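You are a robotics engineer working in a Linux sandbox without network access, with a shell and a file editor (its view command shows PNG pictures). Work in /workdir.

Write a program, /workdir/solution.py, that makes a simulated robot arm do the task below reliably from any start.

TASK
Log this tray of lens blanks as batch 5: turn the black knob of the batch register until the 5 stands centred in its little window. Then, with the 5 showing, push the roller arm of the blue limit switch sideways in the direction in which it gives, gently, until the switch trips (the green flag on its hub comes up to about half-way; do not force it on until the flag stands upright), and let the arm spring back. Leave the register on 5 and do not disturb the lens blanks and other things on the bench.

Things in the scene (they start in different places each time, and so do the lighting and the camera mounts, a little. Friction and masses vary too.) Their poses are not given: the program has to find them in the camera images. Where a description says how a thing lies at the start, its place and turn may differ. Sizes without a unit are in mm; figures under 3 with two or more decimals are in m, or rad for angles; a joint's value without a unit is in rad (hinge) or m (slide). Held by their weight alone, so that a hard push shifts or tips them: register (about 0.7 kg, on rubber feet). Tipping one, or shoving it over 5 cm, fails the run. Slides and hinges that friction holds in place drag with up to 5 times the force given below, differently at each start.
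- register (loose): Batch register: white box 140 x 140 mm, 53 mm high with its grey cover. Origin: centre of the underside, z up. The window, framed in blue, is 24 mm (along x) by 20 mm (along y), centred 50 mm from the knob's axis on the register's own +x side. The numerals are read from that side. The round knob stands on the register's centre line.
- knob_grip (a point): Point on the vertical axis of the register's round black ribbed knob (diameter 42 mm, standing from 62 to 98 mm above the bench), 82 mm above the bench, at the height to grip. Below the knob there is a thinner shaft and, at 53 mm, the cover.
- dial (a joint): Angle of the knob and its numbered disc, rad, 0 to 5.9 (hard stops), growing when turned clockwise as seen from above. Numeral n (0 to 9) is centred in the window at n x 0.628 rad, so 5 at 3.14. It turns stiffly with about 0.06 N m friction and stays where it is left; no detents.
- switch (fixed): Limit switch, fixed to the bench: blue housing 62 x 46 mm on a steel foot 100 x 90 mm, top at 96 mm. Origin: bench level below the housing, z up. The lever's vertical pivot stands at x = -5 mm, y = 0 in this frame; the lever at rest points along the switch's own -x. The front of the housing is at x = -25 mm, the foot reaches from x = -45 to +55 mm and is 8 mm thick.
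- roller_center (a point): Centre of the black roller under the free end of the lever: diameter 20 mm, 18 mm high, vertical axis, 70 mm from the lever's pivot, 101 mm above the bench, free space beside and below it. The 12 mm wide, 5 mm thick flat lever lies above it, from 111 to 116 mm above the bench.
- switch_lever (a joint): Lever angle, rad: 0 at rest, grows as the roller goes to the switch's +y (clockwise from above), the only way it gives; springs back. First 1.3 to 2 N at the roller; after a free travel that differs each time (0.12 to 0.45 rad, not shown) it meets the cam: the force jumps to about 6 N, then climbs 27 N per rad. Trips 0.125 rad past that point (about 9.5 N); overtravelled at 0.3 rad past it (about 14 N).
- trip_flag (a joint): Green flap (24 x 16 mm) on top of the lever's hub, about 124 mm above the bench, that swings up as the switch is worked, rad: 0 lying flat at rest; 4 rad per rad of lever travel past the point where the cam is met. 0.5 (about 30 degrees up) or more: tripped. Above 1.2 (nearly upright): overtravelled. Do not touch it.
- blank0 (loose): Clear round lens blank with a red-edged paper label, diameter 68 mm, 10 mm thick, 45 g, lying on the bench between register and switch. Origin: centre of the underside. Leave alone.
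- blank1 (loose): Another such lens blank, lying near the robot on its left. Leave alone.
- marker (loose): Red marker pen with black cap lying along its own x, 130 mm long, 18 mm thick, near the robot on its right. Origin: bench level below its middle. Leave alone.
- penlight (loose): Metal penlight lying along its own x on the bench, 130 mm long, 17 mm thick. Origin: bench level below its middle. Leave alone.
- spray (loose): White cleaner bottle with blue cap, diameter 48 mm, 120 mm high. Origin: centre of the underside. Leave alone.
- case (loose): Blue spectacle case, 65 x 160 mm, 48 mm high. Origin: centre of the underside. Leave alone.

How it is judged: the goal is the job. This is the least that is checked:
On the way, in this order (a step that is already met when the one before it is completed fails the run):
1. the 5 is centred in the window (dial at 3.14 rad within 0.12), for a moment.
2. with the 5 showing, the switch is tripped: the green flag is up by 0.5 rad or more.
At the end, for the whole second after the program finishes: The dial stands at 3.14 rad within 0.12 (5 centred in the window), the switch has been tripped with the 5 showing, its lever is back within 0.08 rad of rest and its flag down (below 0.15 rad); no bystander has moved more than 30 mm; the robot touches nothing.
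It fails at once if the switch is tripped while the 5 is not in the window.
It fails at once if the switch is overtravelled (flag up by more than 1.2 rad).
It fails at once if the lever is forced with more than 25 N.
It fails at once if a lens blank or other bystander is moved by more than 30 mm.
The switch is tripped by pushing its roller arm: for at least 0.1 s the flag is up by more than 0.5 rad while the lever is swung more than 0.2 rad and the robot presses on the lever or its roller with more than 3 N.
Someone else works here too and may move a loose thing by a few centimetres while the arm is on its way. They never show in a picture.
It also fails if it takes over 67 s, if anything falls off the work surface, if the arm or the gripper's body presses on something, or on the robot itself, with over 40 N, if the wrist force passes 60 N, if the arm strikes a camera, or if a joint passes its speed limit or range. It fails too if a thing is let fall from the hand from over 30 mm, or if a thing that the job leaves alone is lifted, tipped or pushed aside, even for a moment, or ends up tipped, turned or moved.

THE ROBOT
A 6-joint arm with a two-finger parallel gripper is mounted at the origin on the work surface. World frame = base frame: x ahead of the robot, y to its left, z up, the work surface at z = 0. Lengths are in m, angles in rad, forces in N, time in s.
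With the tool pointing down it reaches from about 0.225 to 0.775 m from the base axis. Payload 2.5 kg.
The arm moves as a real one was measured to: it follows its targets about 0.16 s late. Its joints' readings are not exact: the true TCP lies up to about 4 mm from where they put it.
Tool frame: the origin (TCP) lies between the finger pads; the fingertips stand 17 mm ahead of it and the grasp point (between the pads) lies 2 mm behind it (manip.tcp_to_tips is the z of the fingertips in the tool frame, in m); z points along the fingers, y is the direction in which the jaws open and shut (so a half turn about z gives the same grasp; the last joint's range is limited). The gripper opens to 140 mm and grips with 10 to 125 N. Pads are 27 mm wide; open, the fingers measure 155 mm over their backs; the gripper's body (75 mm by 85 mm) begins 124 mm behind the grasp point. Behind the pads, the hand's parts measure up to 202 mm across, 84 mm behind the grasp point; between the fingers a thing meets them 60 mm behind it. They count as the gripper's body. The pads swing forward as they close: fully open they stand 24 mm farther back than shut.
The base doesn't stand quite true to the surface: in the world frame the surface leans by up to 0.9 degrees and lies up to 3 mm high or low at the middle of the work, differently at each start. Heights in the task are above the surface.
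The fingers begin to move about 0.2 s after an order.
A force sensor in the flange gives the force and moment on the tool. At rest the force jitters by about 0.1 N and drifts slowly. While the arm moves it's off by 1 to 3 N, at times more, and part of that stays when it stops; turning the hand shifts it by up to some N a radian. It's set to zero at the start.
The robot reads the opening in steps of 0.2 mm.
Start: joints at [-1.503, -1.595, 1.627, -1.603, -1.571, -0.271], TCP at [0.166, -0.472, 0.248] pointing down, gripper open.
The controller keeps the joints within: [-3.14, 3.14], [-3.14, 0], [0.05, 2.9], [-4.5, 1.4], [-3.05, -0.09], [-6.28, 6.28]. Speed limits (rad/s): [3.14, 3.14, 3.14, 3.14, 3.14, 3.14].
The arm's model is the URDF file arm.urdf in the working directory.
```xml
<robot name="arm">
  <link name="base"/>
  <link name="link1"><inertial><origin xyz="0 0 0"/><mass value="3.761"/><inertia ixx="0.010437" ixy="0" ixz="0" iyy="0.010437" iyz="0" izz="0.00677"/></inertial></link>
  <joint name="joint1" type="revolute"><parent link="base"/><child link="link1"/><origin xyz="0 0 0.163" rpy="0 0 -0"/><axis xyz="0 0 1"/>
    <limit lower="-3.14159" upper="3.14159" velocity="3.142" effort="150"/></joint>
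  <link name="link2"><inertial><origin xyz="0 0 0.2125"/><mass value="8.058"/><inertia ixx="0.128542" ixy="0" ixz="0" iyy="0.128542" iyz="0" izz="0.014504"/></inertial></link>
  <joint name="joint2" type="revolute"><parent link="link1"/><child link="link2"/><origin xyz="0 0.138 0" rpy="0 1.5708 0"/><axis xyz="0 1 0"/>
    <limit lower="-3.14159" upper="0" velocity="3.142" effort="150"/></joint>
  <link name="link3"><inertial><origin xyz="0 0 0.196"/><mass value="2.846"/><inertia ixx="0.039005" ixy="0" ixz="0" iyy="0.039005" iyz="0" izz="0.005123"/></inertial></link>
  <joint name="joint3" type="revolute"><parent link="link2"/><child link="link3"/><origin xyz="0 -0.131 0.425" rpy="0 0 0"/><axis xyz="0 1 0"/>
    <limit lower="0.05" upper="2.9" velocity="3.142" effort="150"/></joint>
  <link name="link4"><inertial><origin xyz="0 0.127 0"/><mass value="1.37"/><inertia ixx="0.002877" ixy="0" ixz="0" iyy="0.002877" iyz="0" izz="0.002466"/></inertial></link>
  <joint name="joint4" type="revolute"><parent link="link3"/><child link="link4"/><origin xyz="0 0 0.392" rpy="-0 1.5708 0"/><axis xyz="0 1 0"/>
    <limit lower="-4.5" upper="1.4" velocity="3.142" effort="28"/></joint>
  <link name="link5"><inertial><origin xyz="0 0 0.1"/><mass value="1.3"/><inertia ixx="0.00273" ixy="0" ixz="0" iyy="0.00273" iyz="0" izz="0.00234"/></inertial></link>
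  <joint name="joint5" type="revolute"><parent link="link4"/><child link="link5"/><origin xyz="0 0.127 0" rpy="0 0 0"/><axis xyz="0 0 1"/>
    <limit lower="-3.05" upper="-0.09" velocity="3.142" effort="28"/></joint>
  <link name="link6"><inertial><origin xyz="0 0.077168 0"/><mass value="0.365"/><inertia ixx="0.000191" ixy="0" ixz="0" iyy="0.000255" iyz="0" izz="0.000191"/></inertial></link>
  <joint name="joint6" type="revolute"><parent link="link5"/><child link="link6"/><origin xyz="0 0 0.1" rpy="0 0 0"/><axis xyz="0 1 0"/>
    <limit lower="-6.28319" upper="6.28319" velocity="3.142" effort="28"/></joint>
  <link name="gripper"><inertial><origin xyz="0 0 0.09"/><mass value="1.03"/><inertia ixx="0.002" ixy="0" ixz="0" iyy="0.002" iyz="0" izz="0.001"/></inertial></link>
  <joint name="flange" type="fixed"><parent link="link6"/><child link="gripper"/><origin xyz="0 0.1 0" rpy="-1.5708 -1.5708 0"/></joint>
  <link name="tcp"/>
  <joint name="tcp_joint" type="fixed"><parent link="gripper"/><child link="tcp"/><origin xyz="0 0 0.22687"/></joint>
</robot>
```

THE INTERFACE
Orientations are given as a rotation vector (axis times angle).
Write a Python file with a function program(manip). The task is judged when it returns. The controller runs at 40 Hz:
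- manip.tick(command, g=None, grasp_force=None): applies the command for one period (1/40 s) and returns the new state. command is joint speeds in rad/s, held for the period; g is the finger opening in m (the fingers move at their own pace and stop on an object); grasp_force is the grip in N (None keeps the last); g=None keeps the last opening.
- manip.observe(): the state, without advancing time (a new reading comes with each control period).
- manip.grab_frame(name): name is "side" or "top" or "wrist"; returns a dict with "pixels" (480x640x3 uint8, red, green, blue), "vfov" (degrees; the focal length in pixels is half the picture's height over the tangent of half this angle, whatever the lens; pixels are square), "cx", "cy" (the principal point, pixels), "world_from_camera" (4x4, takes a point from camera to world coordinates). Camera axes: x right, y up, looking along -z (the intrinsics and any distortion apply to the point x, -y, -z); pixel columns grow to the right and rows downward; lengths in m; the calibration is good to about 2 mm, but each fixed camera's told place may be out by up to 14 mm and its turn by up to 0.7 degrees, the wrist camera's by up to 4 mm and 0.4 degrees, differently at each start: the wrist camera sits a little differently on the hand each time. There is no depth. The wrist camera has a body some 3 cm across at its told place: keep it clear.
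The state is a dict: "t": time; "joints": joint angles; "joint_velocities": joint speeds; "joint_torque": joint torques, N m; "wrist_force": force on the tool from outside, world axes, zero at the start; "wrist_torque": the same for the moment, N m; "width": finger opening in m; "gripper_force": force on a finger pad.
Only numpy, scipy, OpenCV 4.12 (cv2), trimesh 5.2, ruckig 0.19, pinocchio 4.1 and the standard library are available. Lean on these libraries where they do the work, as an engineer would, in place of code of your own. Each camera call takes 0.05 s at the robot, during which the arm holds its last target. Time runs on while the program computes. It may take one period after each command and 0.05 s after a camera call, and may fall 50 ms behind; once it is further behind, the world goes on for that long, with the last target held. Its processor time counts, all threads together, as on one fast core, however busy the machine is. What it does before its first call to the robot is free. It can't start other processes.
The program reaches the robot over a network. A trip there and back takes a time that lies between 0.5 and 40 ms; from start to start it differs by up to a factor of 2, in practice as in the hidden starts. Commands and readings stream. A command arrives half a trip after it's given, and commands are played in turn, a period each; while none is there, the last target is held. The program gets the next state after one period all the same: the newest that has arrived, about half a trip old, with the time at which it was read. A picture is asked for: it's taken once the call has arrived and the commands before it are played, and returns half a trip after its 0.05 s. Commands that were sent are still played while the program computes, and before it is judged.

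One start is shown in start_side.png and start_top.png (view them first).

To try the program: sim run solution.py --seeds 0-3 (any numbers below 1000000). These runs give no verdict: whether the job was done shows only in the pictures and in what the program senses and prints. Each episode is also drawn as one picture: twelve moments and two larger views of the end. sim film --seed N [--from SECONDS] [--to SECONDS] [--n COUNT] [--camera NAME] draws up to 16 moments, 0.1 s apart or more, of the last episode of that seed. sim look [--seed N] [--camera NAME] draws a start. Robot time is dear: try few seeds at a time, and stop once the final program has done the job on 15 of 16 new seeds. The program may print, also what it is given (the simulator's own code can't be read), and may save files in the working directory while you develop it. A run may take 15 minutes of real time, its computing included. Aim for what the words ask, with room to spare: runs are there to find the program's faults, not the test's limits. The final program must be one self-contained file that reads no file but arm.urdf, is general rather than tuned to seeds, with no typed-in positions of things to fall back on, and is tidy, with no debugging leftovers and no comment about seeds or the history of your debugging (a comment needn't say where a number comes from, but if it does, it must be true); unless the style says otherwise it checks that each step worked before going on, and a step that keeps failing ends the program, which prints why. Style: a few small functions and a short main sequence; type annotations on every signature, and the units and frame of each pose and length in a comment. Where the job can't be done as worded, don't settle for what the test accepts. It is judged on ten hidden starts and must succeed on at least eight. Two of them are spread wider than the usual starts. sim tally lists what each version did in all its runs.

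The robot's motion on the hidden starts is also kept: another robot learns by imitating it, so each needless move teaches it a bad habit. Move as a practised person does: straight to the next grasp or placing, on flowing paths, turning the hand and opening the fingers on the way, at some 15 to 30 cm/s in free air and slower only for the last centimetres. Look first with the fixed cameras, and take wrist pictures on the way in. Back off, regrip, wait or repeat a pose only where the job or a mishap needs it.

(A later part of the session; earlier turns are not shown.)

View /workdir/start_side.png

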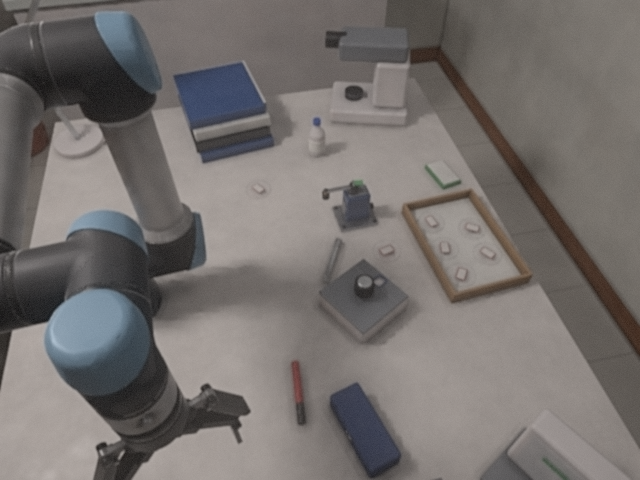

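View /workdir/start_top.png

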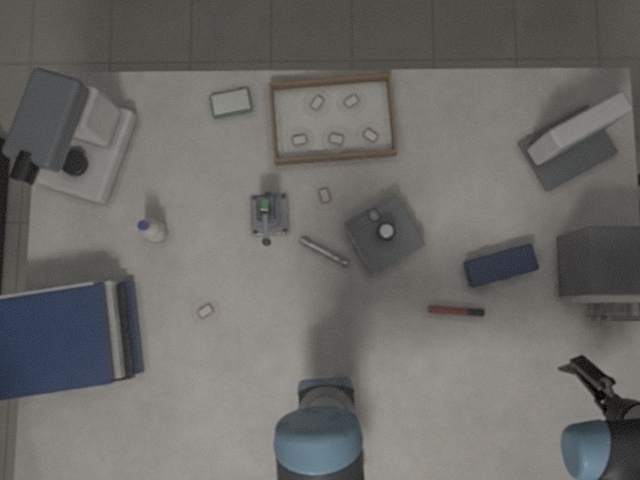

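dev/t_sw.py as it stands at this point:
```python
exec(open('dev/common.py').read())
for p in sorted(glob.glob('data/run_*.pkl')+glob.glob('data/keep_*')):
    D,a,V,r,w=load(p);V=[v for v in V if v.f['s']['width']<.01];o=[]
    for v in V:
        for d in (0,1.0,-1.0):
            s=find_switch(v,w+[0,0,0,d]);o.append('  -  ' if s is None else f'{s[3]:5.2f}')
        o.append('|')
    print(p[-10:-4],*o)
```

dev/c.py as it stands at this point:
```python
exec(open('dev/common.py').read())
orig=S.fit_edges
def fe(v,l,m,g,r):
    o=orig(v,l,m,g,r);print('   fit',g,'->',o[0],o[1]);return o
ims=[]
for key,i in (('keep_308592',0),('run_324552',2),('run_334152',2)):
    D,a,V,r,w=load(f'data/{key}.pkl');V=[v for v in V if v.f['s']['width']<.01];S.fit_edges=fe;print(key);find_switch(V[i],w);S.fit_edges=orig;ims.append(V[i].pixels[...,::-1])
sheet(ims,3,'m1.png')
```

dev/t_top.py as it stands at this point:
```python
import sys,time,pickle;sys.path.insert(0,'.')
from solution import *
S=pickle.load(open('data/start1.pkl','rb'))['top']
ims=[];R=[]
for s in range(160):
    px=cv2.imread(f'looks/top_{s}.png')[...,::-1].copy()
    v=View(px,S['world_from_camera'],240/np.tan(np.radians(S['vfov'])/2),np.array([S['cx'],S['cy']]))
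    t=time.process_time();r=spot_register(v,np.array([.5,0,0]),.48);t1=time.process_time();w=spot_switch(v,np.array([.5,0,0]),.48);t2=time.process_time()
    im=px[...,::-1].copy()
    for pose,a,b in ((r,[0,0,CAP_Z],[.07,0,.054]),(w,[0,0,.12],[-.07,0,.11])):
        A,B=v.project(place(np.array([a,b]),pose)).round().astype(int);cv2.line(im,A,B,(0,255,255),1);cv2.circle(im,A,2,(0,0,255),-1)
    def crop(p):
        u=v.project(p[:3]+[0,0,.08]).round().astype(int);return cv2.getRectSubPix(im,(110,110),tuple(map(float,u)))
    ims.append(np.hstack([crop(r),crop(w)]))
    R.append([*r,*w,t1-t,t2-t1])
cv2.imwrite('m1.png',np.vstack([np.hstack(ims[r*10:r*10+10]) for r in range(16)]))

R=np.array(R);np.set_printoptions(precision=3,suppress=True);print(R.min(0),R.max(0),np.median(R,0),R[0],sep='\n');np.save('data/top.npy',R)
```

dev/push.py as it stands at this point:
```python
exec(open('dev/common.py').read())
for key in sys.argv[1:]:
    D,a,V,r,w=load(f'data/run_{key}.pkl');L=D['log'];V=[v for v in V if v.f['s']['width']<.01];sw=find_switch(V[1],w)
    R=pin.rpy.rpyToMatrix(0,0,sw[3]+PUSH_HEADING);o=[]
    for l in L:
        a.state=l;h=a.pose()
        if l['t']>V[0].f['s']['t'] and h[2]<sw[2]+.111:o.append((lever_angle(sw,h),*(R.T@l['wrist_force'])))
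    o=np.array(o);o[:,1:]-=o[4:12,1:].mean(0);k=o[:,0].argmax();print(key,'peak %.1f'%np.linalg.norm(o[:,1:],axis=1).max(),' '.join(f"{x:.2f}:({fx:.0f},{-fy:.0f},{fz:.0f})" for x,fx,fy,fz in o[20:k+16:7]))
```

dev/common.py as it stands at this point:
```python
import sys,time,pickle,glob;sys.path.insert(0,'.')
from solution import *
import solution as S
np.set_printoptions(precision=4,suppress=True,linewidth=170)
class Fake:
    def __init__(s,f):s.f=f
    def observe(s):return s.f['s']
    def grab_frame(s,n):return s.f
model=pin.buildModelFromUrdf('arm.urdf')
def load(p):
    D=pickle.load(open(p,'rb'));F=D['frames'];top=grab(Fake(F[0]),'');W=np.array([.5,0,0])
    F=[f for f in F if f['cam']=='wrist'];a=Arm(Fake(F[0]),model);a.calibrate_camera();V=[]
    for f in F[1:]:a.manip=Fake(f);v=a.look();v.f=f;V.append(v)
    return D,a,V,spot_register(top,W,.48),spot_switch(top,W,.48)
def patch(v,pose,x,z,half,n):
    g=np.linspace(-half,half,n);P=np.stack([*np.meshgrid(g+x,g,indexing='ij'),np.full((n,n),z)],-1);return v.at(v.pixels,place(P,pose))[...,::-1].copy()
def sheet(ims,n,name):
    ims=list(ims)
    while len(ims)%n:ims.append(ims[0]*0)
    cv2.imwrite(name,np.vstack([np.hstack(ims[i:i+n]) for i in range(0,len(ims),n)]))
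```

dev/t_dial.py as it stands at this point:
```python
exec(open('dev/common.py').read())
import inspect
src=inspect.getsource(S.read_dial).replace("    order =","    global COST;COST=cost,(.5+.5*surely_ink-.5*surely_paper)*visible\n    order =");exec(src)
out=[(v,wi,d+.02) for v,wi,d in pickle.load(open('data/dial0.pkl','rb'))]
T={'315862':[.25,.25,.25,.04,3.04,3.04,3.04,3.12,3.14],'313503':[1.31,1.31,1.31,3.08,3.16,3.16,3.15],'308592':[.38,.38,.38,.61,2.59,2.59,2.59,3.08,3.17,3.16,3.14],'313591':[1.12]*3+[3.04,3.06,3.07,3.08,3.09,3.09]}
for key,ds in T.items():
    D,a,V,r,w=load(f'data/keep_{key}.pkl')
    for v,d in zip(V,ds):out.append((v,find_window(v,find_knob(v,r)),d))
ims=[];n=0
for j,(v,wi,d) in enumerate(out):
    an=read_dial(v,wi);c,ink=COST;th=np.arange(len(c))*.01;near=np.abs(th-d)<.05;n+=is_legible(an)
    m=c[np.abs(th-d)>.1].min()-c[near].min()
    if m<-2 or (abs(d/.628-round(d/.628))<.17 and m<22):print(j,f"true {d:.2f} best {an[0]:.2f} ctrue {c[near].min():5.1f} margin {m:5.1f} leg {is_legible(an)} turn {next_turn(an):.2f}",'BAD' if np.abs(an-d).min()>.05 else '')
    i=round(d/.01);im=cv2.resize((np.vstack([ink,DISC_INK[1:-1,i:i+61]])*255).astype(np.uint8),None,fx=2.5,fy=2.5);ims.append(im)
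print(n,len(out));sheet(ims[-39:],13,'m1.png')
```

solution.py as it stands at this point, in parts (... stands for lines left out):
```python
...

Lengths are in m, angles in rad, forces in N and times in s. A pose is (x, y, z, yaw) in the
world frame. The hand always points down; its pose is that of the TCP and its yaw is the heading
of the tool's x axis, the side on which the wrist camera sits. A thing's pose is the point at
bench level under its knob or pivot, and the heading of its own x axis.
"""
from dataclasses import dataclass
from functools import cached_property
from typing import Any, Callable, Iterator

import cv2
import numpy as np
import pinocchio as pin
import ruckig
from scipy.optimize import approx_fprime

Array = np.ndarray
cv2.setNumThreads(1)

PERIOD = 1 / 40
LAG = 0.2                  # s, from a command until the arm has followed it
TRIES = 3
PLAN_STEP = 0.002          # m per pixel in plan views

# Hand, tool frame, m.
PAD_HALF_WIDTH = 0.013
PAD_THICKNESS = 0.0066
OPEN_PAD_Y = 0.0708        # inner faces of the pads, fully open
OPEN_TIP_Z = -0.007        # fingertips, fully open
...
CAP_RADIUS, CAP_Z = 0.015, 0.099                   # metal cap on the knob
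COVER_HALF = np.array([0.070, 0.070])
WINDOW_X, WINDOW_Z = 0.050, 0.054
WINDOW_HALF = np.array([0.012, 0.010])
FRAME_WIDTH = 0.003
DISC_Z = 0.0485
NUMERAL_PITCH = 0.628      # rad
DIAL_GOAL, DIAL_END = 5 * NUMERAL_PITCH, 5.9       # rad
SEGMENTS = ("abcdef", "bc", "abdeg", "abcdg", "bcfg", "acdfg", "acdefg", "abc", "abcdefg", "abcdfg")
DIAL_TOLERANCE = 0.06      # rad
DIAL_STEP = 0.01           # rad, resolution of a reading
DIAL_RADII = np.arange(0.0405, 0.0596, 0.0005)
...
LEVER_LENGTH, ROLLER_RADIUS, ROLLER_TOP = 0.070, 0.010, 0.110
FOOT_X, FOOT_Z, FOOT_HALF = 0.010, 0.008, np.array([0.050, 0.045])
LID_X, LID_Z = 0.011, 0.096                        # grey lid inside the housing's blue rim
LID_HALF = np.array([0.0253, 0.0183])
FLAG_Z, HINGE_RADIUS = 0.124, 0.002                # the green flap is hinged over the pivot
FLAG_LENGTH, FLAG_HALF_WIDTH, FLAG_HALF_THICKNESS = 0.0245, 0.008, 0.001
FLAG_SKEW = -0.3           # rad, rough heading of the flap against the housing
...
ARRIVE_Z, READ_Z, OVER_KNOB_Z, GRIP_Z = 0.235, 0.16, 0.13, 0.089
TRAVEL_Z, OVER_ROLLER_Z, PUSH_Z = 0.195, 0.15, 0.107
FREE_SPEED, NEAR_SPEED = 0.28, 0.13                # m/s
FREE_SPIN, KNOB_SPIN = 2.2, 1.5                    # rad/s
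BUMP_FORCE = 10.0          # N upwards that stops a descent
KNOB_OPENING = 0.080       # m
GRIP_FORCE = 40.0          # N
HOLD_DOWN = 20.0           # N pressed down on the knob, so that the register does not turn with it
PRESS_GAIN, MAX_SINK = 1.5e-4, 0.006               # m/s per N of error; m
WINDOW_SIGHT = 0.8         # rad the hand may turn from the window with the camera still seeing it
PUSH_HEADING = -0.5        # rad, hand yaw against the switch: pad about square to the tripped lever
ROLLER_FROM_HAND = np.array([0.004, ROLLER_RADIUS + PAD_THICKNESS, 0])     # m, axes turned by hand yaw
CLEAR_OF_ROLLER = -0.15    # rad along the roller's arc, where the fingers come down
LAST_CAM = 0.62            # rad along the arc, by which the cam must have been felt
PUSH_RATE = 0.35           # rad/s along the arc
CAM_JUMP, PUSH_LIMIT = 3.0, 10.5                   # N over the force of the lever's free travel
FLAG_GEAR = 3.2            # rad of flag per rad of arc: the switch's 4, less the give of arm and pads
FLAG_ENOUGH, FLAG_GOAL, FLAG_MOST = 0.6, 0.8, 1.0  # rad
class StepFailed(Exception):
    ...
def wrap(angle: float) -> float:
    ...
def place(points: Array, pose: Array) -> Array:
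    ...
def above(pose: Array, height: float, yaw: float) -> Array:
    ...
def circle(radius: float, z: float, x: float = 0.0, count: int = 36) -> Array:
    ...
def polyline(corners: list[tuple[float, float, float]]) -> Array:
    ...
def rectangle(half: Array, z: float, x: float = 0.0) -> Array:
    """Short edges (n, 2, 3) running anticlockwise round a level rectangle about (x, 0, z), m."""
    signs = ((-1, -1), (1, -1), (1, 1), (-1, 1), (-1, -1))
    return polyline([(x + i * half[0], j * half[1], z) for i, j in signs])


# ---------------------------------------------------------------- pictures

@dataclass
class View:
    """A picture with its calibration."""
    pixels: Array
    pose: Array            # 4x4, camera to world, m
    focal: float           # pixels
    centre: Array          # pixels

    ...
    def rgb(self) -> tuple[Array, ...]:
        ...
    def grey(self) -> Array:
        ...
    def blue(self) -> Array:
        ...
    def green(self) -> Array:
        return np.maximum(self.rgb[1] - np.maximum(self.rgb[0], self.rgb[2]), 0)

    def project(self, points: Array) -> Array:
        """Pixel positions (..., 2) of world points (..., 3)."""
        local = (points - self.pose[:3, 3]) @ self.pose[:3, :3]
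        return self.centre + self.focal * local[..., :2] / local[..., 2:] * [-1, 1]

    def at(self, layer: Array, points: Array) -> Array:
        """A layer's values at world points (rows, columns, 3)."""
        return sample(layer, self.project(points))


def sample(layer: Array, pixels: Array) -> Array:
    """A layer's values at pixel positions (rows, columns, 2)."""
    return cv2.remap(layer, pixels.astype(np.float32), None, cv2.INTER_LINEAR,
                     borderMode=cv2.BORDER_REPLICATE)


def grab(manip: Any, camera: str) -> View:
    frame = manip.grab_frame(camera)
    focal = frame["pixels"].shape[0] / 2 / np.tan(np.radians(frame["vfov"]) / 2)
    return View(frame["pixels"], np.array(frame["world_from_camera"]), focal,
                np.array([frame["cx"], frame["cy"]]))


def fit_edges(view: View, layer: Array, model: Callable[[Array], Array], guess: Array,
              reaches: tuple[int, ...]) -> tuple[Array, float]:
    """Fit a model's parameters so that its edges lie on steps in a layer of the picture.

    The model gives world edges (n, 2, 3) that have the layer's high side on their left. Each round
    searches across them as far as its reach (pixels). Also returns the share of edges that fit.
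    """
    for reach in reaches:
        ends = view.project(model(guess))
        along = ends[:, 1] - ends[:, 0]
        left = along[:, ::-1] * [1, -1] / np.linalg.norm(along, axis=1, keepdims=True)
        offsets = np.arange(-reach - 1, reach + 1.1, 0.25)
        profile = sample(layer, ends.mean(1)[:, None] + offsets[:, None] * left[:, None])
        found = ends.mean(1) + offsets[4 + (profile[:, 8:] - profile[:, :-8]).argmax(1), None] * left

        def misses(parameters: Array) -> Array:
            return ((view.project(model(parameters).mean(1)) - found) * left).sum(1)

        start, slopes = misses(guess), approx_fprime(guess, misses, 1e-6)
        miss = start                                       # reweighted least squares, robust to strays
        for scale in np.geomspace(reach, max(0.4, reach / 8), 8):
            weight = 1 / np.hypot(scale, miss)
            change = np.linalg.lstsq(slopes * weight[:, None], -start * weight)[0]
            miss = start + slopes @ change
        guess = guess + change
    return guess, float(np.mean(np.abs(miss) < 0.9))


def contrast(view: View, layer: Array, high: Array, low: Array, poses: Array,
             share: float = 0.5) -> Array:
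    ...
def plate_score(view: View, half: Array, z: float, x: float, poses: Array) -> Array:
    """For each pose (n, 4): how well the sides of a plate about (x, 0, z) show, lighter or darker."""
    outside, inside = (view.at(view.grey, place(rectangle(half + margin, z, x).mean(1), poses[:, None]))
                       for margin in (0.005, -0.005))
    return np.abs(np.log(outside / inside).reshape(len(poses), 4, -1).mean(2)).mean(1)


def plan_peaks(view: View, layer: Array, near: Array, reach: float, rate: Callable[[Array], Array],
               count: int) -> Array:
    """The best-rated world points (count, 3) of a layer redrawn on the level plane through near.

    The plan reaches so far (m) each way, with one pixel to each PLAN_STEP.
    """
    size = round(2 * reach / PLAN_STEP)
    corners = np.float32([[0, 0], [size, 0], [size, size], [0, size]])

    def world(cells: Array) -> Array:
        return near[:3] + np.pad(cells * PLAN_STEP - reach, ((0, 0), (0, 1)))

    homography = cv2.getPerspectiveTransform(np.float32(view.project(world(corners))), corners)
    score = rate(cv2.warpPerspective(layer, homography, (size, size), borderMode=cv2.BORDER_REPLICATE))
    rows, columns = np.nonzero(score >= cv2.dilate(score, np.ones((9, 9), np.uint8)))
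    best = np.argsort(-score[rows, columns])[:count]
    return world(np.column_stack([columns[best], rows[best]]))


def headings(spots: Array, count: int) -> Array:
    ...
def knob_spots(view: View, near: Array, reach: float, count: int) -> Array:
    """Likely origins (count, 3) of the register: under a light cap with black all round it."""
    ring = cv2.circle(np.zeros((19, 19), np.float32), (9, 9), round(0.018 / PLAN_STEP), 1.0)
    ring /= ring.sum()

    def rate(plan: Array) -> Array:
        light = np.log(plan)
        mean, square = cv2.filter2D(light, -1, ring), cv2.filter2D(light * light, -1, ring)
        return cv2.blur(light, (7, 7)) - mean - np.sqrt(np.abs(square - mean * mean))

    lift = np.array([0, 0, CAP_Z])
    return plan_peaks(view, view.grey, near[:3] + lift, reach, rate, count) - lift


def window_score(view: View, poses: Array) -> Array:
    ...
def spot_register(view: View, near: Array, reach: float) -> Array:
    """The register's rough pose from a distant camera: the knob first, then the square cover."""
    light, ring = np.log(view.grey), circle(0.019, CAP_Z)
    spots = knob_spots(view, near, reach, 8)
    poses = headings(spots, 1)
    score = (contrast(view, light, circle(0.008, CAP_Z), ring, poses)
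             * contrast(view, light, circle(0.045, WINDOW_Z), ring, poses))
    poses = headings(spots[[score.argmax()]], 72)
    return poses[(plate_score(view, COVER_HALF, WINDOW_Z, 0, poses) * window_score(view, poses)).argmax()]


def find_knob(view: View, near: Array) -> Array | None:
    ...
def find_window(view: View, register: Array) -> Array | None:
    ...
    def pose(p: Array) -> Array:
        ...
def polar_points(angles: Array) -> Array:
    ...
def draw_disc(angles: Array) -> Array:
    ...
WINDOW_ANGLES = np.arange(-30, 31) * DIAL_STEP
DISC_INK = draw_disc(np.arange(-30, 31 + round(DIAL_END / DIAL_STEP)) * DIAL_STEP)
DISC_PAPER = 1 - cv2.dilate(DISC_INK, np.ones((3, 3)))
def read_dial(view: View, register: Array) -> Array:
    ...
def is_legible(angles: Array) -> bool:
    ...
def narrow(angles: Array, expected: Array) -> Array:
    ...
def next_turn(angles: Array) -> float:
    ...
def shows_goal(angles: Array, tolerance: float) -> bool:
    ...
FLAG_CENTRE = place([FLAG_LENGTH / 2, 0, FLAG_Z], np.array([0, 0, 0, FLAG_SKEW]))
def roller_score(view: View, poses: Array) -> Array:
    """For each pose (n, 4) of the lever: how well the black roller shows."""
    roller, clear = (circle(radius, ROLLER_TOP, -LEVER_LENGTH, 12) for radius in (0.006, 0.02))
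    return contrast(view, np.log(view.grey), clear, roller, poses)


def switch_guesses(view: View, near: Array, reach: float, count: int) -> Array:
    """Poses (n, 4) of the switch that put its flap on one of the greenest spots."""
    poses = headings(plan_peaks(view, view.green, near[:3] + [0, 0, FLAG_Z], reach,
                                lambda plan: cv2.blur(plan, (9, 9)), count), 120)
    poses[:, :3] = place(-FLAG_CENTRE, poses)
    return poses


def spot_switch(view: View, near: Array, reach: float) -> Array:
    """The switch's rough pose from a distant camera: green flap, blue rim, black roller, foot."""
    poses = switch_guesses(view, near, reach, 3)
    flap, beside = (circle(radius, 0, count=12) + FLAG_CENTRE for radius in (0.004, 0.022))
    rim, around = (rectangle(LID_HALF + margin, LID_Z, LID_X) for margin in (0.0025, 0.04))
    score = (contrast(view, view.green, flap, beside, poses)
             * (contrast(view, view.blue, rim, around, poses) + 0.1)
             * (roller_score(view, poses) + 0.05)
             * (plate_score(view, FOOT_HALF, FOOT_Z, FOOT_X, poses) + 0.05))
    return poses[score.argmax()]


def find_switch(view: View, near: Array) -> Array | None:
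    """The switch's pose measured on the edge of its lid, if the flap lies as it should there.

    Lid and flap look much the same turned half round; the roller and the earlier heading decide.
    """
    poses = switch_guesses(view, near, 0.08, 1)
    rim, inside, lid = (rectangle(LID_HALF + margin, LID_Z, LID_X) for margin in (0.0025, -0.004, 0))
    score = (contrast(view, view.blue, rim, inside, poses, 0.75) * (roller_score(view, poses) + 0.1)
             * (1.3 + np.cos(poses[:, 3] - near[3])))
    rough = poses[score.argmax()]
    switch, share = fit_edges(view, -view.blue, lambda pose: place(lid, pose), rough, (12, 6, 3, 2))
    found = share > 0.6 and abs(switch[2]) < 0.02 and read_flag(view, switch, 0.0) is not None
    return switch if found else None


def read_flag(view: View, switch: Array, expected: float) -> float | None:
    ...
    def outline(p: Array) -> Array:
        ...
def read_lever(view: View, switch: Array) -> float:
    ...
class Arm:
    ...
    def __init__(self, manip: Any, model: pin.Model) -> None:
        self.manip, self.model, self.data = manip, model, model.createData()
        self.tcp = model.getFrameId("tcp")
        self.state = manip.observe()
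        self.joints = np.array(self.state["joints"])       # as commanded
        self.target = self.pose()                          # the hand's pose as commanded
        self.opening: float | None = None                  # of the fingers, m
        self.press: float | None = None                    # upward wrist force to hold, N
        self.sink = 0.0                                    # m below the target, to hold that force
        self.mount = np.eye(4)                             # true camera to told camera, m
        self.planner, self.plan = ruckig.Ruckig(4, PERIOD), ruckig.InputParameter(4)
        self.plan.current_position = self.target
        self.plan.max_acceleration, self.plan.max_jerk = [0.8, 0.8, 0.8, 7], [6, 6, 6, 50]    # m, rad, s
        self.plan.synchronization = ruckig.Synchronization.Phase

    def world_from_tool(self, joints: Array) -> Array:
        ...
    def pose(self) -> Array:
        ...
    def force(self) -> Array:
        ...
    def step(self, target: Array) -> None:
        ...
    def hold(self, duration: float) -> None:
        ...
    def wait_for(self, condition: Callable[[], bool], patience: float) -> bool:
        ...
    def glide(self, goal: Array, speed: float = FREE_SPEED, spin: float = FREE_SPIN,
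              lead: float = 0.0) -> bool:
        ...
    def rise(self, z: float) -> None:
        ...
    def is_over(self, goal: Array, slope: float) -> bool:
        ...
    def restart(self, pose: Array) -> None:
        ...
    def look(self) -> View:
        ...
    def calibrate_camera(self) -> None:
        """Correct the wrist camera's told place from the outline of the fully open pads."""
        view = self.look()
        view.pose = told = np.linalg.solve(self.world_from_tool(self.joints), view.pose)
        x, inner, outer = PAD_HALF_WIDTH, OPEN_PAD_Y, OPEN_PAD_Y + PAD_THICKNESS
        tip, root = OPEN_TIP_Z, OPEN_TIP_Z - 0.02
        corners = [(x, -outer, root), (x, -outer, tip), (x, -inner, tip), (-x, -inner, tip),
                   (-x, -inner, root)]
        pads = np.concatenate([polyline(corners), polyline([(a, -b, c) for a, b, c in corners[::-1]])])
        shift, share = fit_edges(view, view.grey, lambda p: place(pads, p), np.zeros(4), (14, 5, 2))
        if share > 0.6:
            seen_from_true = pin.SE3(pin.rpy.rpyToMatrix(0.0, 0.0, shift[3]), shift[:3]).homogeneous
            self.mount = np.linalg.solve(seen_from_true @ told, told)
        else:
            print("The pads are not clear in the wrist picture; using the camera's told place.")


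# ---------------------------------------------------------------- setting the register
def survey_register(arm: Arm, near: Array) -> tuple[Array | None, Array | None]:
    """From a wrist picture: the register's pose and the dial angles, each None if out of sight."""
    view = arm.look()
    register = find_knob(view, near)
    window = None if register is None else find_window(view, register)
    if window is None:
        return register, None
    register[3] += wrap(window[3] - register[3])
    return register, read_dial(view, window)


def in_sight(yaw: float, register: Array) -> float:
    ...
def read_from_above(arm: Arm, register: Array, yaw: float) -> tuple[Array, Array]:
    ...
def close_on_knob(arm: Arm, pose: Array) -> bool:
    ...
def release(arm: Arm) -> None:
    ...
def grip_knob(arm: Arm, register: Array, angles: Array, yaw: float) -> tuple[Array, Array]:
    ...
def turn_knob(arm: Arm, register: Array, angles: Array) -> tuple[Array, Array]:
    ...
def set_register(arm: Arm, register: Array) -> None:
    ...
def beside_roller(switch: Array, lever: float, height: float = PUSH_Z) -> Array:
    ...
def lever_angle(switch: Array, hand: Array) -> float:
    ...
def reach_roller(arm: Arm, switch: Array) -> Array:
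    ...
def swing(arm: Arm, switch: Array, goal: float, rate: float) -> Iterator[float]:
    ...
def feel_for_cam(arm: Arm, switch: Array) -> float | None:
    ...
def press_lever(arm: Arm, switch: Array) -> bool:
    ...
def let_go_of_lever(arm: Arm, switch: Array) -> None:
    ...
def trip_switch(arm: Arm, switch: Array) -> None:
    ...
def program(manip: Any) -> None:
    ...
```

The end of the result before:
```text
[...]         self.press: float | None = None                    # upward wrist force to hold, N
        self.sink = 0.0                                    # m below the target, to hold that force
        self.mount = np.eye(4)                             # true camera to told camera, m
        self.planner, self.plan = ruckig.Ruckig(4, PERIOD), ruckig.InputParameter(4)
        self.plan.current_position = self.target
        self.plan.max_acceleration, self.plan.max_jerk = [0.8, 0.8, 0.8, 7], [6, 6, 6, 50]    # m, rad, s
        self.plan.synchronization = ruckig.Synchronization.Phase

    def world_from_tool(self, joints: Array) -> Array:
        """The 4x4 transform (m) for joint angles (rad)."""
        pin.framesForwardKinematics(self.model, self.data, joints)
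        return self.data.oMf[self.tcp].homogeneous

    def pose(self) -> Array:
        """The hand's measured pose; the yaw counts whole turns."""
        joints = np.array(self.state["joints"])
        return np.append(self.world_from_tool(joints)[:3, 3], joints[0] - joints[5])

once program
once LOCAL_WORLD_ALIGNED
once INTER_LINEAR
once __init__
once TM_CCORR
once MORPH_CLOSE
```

```bash
cd /workdir; cat > dev/fuzz.py <<'E'
exec(open('dev/common.py').read())
import io,contextlib
res=[]
for seed in range(250):
    g=np.random.default_rng(seed);sd=g.choice([-1,1])
    reg=np.array([g.uniform(.38,.68),sd*g.uniform(.05,.38),g.uniform(-.008,.008),g.uniform(-1.3,1.3)]);sw=np.array([g.uniform(.4,.68),-sd*g.uniform(.08,.38),g.uniform(-.008,.008),g.uniform(-1.1,1.1)]);cam=g.uniform(.13,.47)
    W=dict(dial=g.choice([g.uniform(0,2.7),g.uniform(3.6,5.9)]),vmax=0,q6=0,knob=0,roll=9,flag=0,low=9,dmin=9,dmax=0)
    class M:
        def __init__(s):s.q=np.array([-1.503,-1.595,1.627,-1.603,-1.571,-.271]);s.c=s.q.copy();s.buf=[s.q.copy()]*3;s.w=.14;s.gb=[.14]*8;s.t=0;s.d=model.createData();s.F=np.zeros(3);s.yaw=None
        def observe(s):return dict(t=s.t,joints=s.q.copy(),wrist_force=s.F+g.normal(0,.5,3),width=s.w,gripper_force=40*(s.w==.0405))
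        def tick(s,v,gg=None,f=None):
            s.t+=PERIOD;W['vmax']=max(W['vmax'],np.abs(v).max());s.c=s.c+v*PERIOD;s.buf.append(s.c);s.q=s.q+(s.buf.pop(0)-s.q)*.25;W['q6']=max(W['q6'],abs(s.q[5]))
            pin.framesForwardKinematics(model,s.d,s.q);h=np.r_[s.d.oMf[model.getFrameId('tcp')].translation,s.q[0]-s.q[5]];s.h=h
            s.gb.append(gg or 0 if gg is not None else s.gb[-1]);tg=s.gb.pop(0);on=np.hypot(*(h-reg)[:2])<.02 and h[2]<reg[2]+.11
            s.w=s.w+np.clip(tg-s.w,-.006,.006);s.F=np.zeros(3)
            if on:
                s.w=max(s.w,.0405)
                if s.w==.0405:W['dial']-=h[3]-s.yaw;s.F[2]=4+max(0,reg[2]+GRIP_Z-h[2])*15e3
                W['dmin']=min(W['dmin'],W['dial']);W['dmax']=max(W['dmax'],W['dial'])
            if np.hypot(*(h-reg)[:2])<.09 and h[2]<reg[2]+.115:W['knob']=max(W['knob'],np.hypot(*(h-reg)[:2]));W['low']=min(W['low'],h[2]-reg[2])
            s.yaw=h[3];a=lever_angle(sw,h)
            if np.hypot(*(h-sw)[:2])<.1 and h[2]<sw[2]+.137:
                if h[2]>sw[2]+.112:W['roll']=min(W['roll'],-a*.07)
                elif a>0:
                    p=1.7+np.clip((a-cam+.03)/.04,0,1)*4.3+max(0,a-cam)*23;s.F=-p*place([0,1,0],np.array([0,0,0,h[3]]));W['now']=3.3*(a-cam);W['flag']=max(W['flag'],W['now'])
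            return s.observe()
    m=M();n=lambda:np.r_[g.normal(0,.0007,3),g.normal(0,.006)]
    def pause():m.tick(np.zeros(6),m.gb[-1]);m.tick(np.zeros(6),m.gb[-1])
    def survey(arm,near):
        d=W['dial'];off=d-round(d/.628)*.628;an=np.array([d]) if abs(off)<.16 else np.array([x for x in off+.628*g.permutation(10) if 0<=x<=5.9 and (g.random()<.5 or abs(x-d)<.01)]);vis=abs(m.h[3]-reg[3])<1.1 or m.h[2]>.12;pause();return reg+n(),(an if vis else None)
    S.survey_register=survey;S.Arm.look=lambda s:pause();S.find_switch=lambda v,near:sw+n();S.read_flag=lambda *a:W['now']-.05;S.read_lever=lambda *a:0.
    arm=S.Arm(m,model);e=np.r_[g.uniform(-.025,.025,2),0,0]
    try:
        with contextlib.redirect_stdout(io.StringIO()):
            S.set_register(arm,reg*[1,1,0,1]+e+np.r_[g.uniform(-.03,.03,2)*(seed%3==0),0,0]);S.trip_switch(arm,sw*[1,1,0,1]+e+[0,0,0,g.uniform(-1,1)*(seed%5==0)])
    except Exception as ex:print(seed,repr(ex)[:150]);continue
    res.append([m.t,W['vmax'],W['q6'],W['dial'],W['dmin'],W['dmax'],W['knob']*1e3,W['low']*1e3,W['roll']*1e3,W['flag']])
R=np.array(res);print(len(R),'t vmax q6 dial dmin dmax knob_off low roller_gap flag');print(R.min(0),R.max(0),sep='\n')
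E
python dev/fuzz.py
```

```text
250 t vmax q6 dial dmin dmax knob_off low roller_gap flag
[11.325   1.3912  0.4198  3.1353  0.0076  3.1353  0.5359 86.7396  6.3878  0.8124]
[18.125   2.6692  4.1825  3.1448  3.1448  5.8989  5.7677 88.0244 12.5651  0.9073]
```

```bash
cd /workdir; md5sum solution.py; sim run solution.py --seeds 300-303; sim run solution.py --seeds 304-307
```

```text
cec8f73a38f9c57eb56c256d6a3cf7bd  solution.py
seed 300: ran (15.9 s, 0.74 s of it while the program computed)
  peaks (forces smoothed over 0.04 s; joint_speed as a share of its limit): {'wrist_N': 19.66, 'joint_speed': 0.67}
  printed:
    Register set: dial at 3.14 rad.
    Switch tripped: flag up by 0.72 rad.
    Lever back at -0.01 rad.
seed 301: ran (15.82 s, 0.61 s of it while the program computed)
  peaks (forces smoothed over 0.04 s; joint_speed as a share of its limit): {'wrist_N': 18.8, 'joint_speed': 0.66}
  printed:
    Register set: dial at 3.14 rad.
    Switch tripped: flag up by 0.70 rad.
    Lever back at 0.00 rad.
seed 302: ran (14.82 s, 1.39 s of it while the program computed)
  peaks (forces smoothed over 0.04 s; joint_speed as a share of its limit): {'wrist_N': 29.11, 'joint_speed': 0.47}
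  printed:
    Register set: dial at 3.13 rad.
    Switch tripped: flag up by 0.72 rad.
    Lever back at -0.02 rad.
seed 303: ran (20.99 s, 0.58 s of it while the program computed)
  peaks (forces smoothed over 0.04 s; joint_speed as a share of its limit): {'wrist_N': 21.21, 'joint_speed': 0.69}
  printed:
    Register set: dial at 3.15 rad.
    Switch tripped: flag up by 0.70 rad.
    Lever back at -0.01 rad.
seed 300 drawn, picture: /workdir/pics/film_24_300.png
seed 301 drawn, picture: /workdir/pics/film_24_301.png
seed 302 drawn, picture: /workdir/pics/film_24_302.png
seed 303 drawn, picture: /workdir/pics/film_24_303.png
4 run
seed 304: ran (18.12 s, 0.58 s of it while the program computed)
  peaks (forces smoothed over 0.04 s; joint_speed as a share of its limit): {'wrist_N': 18.57, 'joint_speed': 0.7}
  printed:
    Register set: dial at 3.13 rad.
    Switch tripped: flag up by 0.75 rad.
    Lever back at -0.01 rad.
seed 305: ran (15.48 s, 0.9 s of it while the program computed)
  peaks (forces smoothed over 0.04 s; joint_speed as a share of its limit): {'wrist_N': 23.3, 'joint_speed': 0.57}
  printed:
    Register set: dial at 3.14 rad.
    Switch tripped: flag up by 0.72 rad.
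    Lever back at 0.01 rad.
seed 306: ran (15.63 s, 0.72 s of it while the program computed)
  peaks (forces smoothed over 0.04 s; joint_speed as a share of its limit): {'wrist_N': 21.3, 'joint_speed': 0.68}
  printed:
    Register set: dial at 3.13 rad.
    Switch tripped: flag up by 0.80 rad.
    Lever back at -0.01 rad.
seed 307: ran (18.62 s, 0.43 s of it while the program computed)
  peaks (forces smoothed over 0.04 s; joint_speed as a share of its limit): {'wrist_N': 24.19, 'joint_speed': 0.7}
  printed:
    Register set: dial at 3.13 rad.
    Switch tripped: flag up by 0.74 rad.
    Lever back at -0.00 rad.
seed 304 drawn, picture: /workdir/pics/film_28_304.png
seed 305 drawn, picture: /workdir/pics/film_28_305.png
seed 306 drawn, picture: /workdir/pics/film_28_306.png
seed 307 drawn, picture: /workdir/pics/film_28_307.png
4 run
```

```bash
cd /workdir; sim film --seed 303 --from 2.5 --to 14 --n 16 --camera wrist; sim film --seed 302 --from 2.5 --to 8 --n 16 --camera wrist; uptime
```

```text
picture: /workdir/pics/part_2_303.png
picture: /workdir/pics/part_3_302.png
 07:30:23 up  1:11,  0 users,  load average: 3.14, 2.04, 1.32
```

View /workdir/pics/part_2_303.png

View /workdir/pics/part_3_302.png

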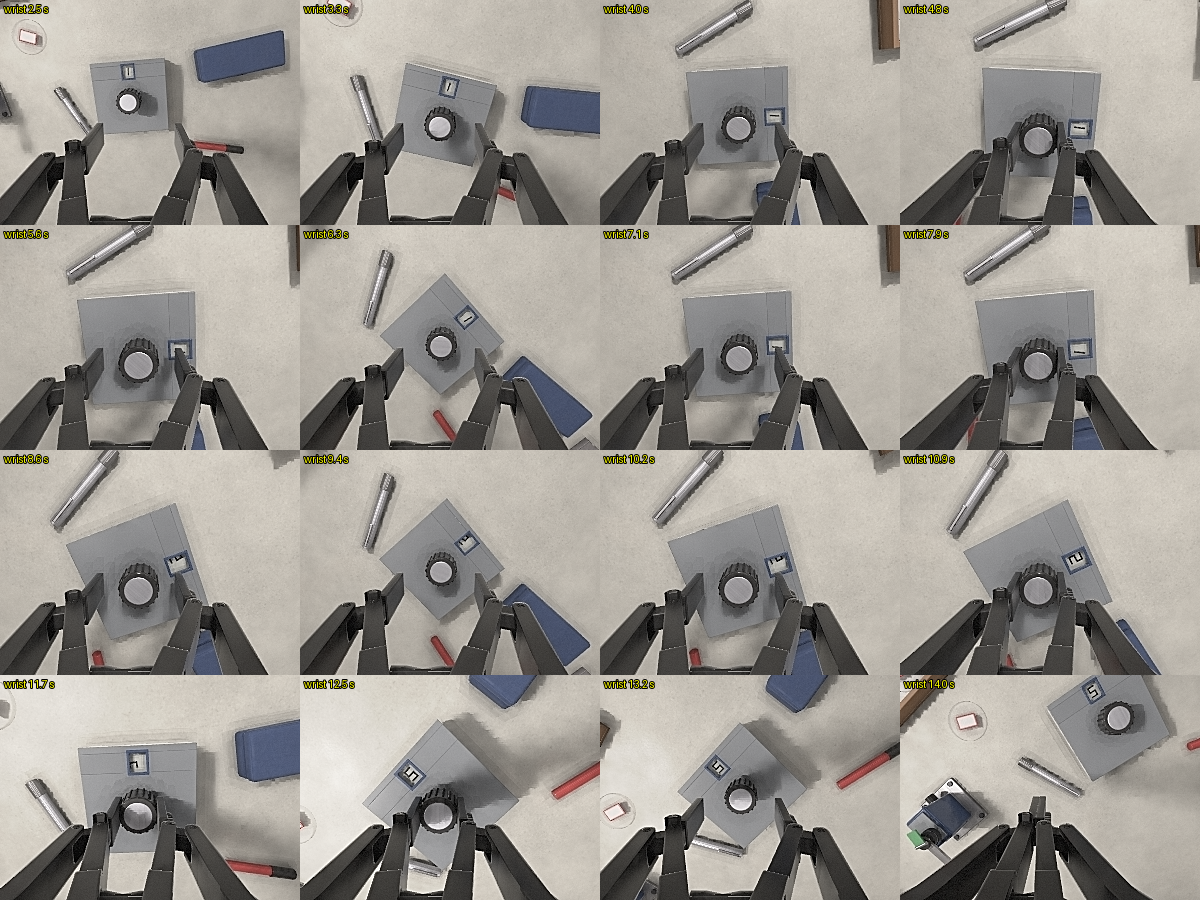

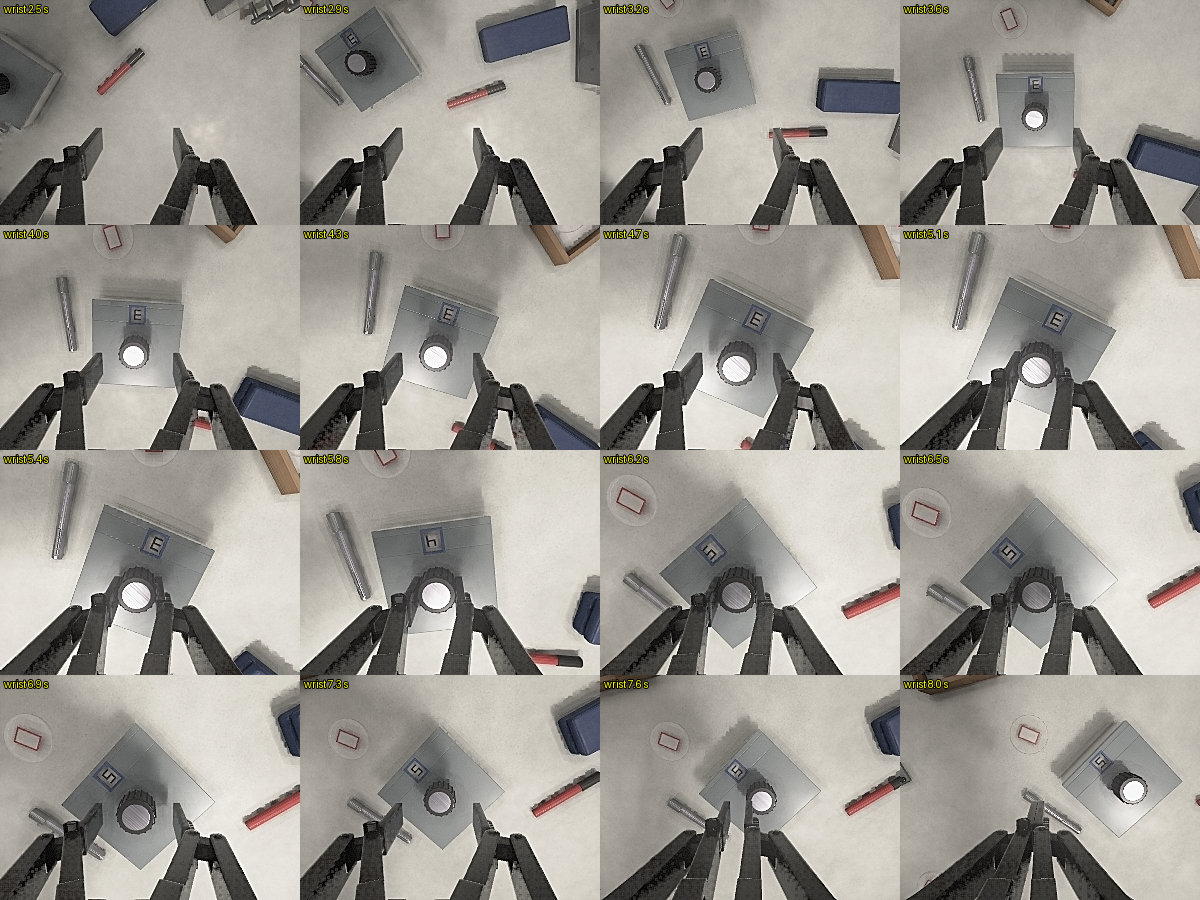

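```bash
cd /workdir; python - <<'E'
s=open('solution.py').read()
def rep(a,b):
    global s
    assert a in s,a
    s=s.replace(a,b)
a=s.index('@dataclass\nclass View');b=s.index('def fit_edges')
s=s[:a]+'''def grey(rgb: Array) -> Array:
    return (rgb[..., 0] + rgb[..., 1] + rgb[..., 2]) / 3 + 10


def light(rgb: Array) -> Array:
    return np.log(grey(rgb))


def blue(rgb: Array) -> Array:
    return (rgb[..., 2] - rgb[..., 0]) / grey(rgb)


def not_blue(rgb: Array) -> Array:
    return -blue(rgb)


def green(rgb: Array) -> Array:
    return np.maximum(rgb[..., 1] - np.maximum(rgb[..., 0], rgb[..., 2]), 0)


@dataclass
class View:
    """A lightly smoothed picture with its calibration."""
    rgb: Array
    pose: Array            # 4x4, camera to world, m
    focal: float           # pixels
    centre: Array          # pixels

    def project(self, points: Array) -> Array:
        """Pixel positions (..., 2) of world points (..., 3)."""
        local = (points - self.pose[:3, 3]) @ self.pose[:3, :3]
        return self.centre + self.focal * local[..., :2] / local[..., 2:] * [-1, 1]

    def sample(self, layer: Layer, pixels: Array) -> Array:
        """A layer's values at pixel positions (rows, columns, 2)."""
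        return layer(np.float32(cv2.remap(self.rgb, np.float32(pixels), None, cv2.INTER_LINEAR,
                                          borderMode=cv2.BORDER_REPLICATE)))

    def at(self, layer: Layer, points: Array) -> Array:
        """A layer's values at world points (rows, columns, 3)."""
        return self.sample(layer, self.project(points))


def grab(manip: Any, camera: str) -> View:
    frame = manip.grab_frame(camera)
    focal = frame["pixels"].shape[0] / 2 / np.tan(np.radians(frame["vfov"]) / 2)
    return View(cv2.GaussianBlur(frame["pixels"], (5, 5), 0.7), np.array(frame["world_from_camera"]),
                focal, np.array([frame["cx"], frame["cy"]]))


'''+s[b:]
rep("from functools import cached_property\n","")
rep("Array = np.ndarray\n","Array = np.ndarray\nLayer = Callable[[Array], Array]       # one number for each colour (..., 3) of a picture\n\n")
s=s.replace("layer: Array","layer: Layer")
rep("profile = sample(layer,","profile = view.sample(layer,")
rep("    score = rate(cv2.warpPerspective(layer, homography, (size, size), borderMode=cv2.BORDER_REPLICATE))\n","    plan = cv2.warpPerspective(view.rgb, homography, (size, size), borderMode=cv2.BORDER_REPLICATE)\n    score = rate(layer(np.float32(plan)))\n")
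rep('''        light = np.log(plan)
        mean, square = cv2.filter2D(light, -1, ring), cv2.filter2D(light * light, -1, ring)
        return cv2.blur(light, (7, 7))''','''        mean, square = cv2.filter2D(plan, -1, ring), cv2.filter2D(plan * plan, -1, ring)
        return cv2.blur(plan, (7, 7))''')
rep("plan_peaks(view, view.grey,","plan_peaks(view, light,")
rep("    light, ring = np.log(view.grey), circle(0.019, CAP_Z)\n","    ring = circle(0.019, CAP_Z)\n")
rep("view.at(view.grey, place(rectangle(half","view.at(light, place(rectangle(half")
rep("np.abs(np.log(outside / inside).reshape","np.abs((outside - inside).reshape")
s=s.replace("np.log(view.grey)","light").replace("-view.blue","not_blue").replace("view.grey","grey").replace("view.blue","blue").replace("view.green","green")
rep('''    register[3] += wrap(window[3] - register[3])
    return register, read_dial(view, window)
''','''    register[3] += wrap(window[3] - register[3])
    lowest_row = view.project(place(rectangle(WINDOW_HALF, WINDOW_Z, WINDOW_X), window))[..., 1].max()
    return register, read_dial(view, window) if lowest_row < arm.finger_row else None
''')
rep('''        self.planner, self.plan =''','''        self.finger_row = 0.0                              # wrist picture row where the fingers begin
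        self.planner, self.plan =''')
rep('''using the camera's told place.")
''','''using the camera's told place.")
        view.pose = told @ self.mount
        self.finger_row = view.project(np.array([PAD_HALF_WIDTH, 0, self.manip.tcp_to_tips]))[1]
''')
open('solution.py','w').write(s)
E
sed -i 's/def __init__(s,f):s.f=f/tcp_to_tips=.017\n    def __init__(s,f):s.f=f/; s/v.at(v.pixels,place(P,pose))\[...,::-1\].copy()/v.at(lambda c:c,place(P,pose))[...,::-1].astype(np.uint8)/' dev/common.py
sed -i 's/v=View(px,/v=View(cv2.GaussianBlur(px,(5,5),.7),/' dev/t_top.py
sed -i "s/^out=\[(v,wi,d+.02) for v,wi,d in pickle/out=[(View(cv2.GaussianBlur(v.pixels,(5,5),.7),v.pose,v.focal,v.centre),wi,d+.02) for v,wi,d in pickle/" dev/t_dial.py
cp data/top.npy data/top_old.npy; python dev/t_top.py; python -c "
import numpy as np;a=np.load('data/top.npy');b=np.load('data/top_old.npy');d=np.abs(a-b)[:,:8];print(d.max(0).round(3),np.flatnonzero(d[:,7]>.15),np.flatnonzero(d[:,3]>.15))"; python dev/t_dial.py; python dev/t_sw.py; awk 'length>110{print FNR}' solution.py
cat > dev/c.py <<'E'
exec(open('dev/common.py').read())
for key in ('322452','308108','322984'):
    D,a,V,r,w=load(f'data/run_{key}.pkl');print(a.finger_row)
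    for v in V:
        a.manip=Fake(v.f);t=time.process_time()
        if v.f['s']['width']>.03:p,an=survey_register(a,r);print(p,None if an is None else an[:2],round(time.process_time()-t,3))
        else:s=find_switch(a.look(),w);print(s,round(time.process_time()-t,3),None if s is None else read_flag(v,s,.8))
E
python dev/c.py
```

```text
[ 0.41  -0.378  0.    -2.967  0.443 -0.371  0.    -0.89   0.067  0.009]
[0.694 0.34  0.    0.785 0.683 0.352 0.    1.047 0.113 0.024]
[ 0.55  -0.055  0.     0.     0.551  0.032  0.     0.     0.091  0.013]
[ 0.478  0.262  0.     0.     0.53  -0.072  0.     0.     0.113  0.021]
[0.000e+00 2.000e-03 0.000e+00 3.142e+00 2.000e-03 2.000e-03 0.000e+00
 5.200e-02] [] [76]
11 true 0.59 best 0.59 ctrue  14.8 margin  19.3 leg True turn 2.55 
13 true 0.26 best 1.53 ctrue  14.7 margin  -2.8 leg False turn 0.35 
17 true 0.27 best 1.54 ctrue  10.7 margin  -2.4 leg False turn 0.34 
36 true 2.83 best 0.51 ctrue   4.2 margin  -2.1 leg False turn 0.29 
50 true 4.59 best 0.20 ctrue  23.2 margin  -3.4 leg False turn -0.20 
54 true 4.99 best 4.98 ctrue  26.1 margin   5.5 leg False turn -0.58 
64 true 0.25 best 1.51 ctrue  14.4 margin  -2.5 leg False turn -0.25 
69 true 3.04 best 3.04 ctrue  18.9 margin  21.2 leg True turn 0.10 
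76 true 3.08 best 3.08 ctrue  24.4 margin   3.9 leg False turn 0.10 
83 true 0.61 best 0.62 ctrue  12.1 margin  17.0 leg True turn 2.52 
87 true 3.08 best 3.08 ctrue  20.0 margin   5.3 leg False turn 0.10 
64 100
308592 -0.17 -0.17 -0.17 | -0.17 -0.17 -0.17 | -0.17 -0.17 -0.17 | -0.18 -0.18 -0.17 | -0.17 -0.17 -0.17 |
313503 -0.19 -0.19 -0.19 | -0.19 -0.19 -0.19 | -0.19 -0.19 -0.19 | -0.19 -0.19 -0.19 | -0.19 -0.19 -0.19 | -0.19 -0.19 -0.19 |
313591  0.12  0.12  0.12 |  0.12  0.12  0.12 |  0.12  0.12  0.12 |  0.12  0.12  0.12 |
315862 -0.30 -0.30 -0.30 | -0.29 -0.29 -0.29 | -0.29 -0.29 -0.29 | -0.29 -0.29 -0.29 |
307264 -0.37 -0.37 -0.37 | -0.37 -0.37 -0.37 | -0.37 -0.37 -0.37 | -0.36 -0.36 -0.36 |
308108 -0.36 -0.36 -0.36 | -0.35 -0.35 -0.35 | -0.36 -0.36 -0.36 | -0.35 -0.35 -0.35 |
308592 -0.17 -0.18 -0.17 | -0.17 -0.17 -0.17 | -0.18 -0.17 -0.18 | -0.17 -0.17 -0.17 |
313230 -0.14 -0.14 -0.14 | -0.15 -0.15 -0.15 | -0.14 -0.14 -0.14 | -0.14 -0.14 -0.14 |
313503 -0.19 -0.19 -0.19 | -0.19 -0.19 -0.19 | -0.19 -0.19 -0.19 | -0.19 -0.19 -0.19 | -0.19 -0.19 -0.19 | -0.19 -0.19 -0.19 |
313591  0.11  0.11  0.11 |  0.11  0.11  0.11 |  0.12  0.12  0.12 |  0.12  0.12  0.12 |
315862 -0.30 -0.30 -0.30 | -0.29 -0.29 -0.29 | -0.29 -0.29 -0.29 | -0.29 -0.29 -0.29 |
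322452  0.34  0.34  0.34 |  0.35  0.35  0.35 |   -     -     -   |  0.36  0.36  0.36 |
322984 -0.76 -0.76 -0.76 | -0.76 -0.76 -0.76 | -0.76 -0.76 -0.76 | -0.75 -0.75 -0.75 |
324552  0.40  0.40  0.40 |  0.40  0.40  0.40 |  0.41   -     -   |  0.41  0.41  0.41 |
334152 -0.19 -0.19 -0.19 | -0.19 -0.19 -0.19 | -0.18   -     -   | -0.19 -0.19 -0.19 |
263.0145573945455
[ 0.5851 -0.1672 -0.0009  0.4566] [0.36 0.4 ] 0.025
[ 0.5848 -0.1674 -0.0006  0.4553] [0.54 0.53] 0.024
[ 0.584  -0.1679 -0.0006  0.4562] [0.54 0.5 ] 0.025
[ 0.5843 -0.1675  0.0011  0.4522] [0.6  0.61] 0.024
[ 0.5849 -0.1672  0.0021  0.4519] [1.21 1.22] 0.023
[ 0.5849 -0.1685  0.0023  0.4538] [3.14 3.13] 0.024
[ 0.5087  0.2408 -0.0018  0.3442] 0.022 0.06465586992972365
[ 0.5077  0.2402 -0.0003  0.3488] 0.021 0.17666305564562185
None 0.023 None
[0.5079 0.2401 0.0008 0.3552] 0.022 0.10838038224262708
260.2150566446762
[ 0.6341  0.1087  0.0033 -0.7346] [0.84 2.72] 0.024
[ 0.634   0.1088  0.0036 -0.7359] [0.84 0.83] 0.024
[ 0.6336  0.1086  0.0038 -0.7379] [0.84 0.83] 0.024
[ 0.6337  0.1084  0.0052 -0.7431] [1.19] 0.023
[ 0.6337  0.1085  0.0064 -0.7264] [3.14 3.13] 0.023
[ 0.5288 -0.2615  0.0051 -0.3555] 0.022 0.17467411333732613
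[ 0.5301 -0.2602  0.006  -0.3495] 0.022 0.0
[ 0.5297 -0.2594  0.0057 -0.36  ] 0.022 0.6684294205083261
[ 0.5302 -0.2602  0.0071 -0.3473] 0.022 0.20387297830745005
257.7393769509225
[ 0.5981  0.2515  0.0017 -0.3464] [1.84 1.85] 0.024
[ 0.5976  0.2514  0.0013 -0.3443] [1.84 1.85] 0.023
[ 0.5983  0.251   0.0037 -0.3473] [1.84 1.85] 0.024
[ 0.598   0.2505  0.0026 -0.3464] [1.84 1.85] 0.024
[ 0.5983  0.2512  0.0022 -0.3521] [3.09 3.08] 0.024
[ 0.5982  0.2511  0.003  -0.3494] [3.14 3.13] 0.024
[ 0.6136 -0.3387  0.0039 -0.7555] 0.022 0.29691914796559254
[ 0.6142 -0.3385  0.0031 -0.7602] 0.023 0.0
[ 0.6141 -0.3374  0.0028 -0.7602] 0.023 0.677002144398465
[ 0.6138 -0.3384  0.0034 -0.7541] 0.023 0.0
```

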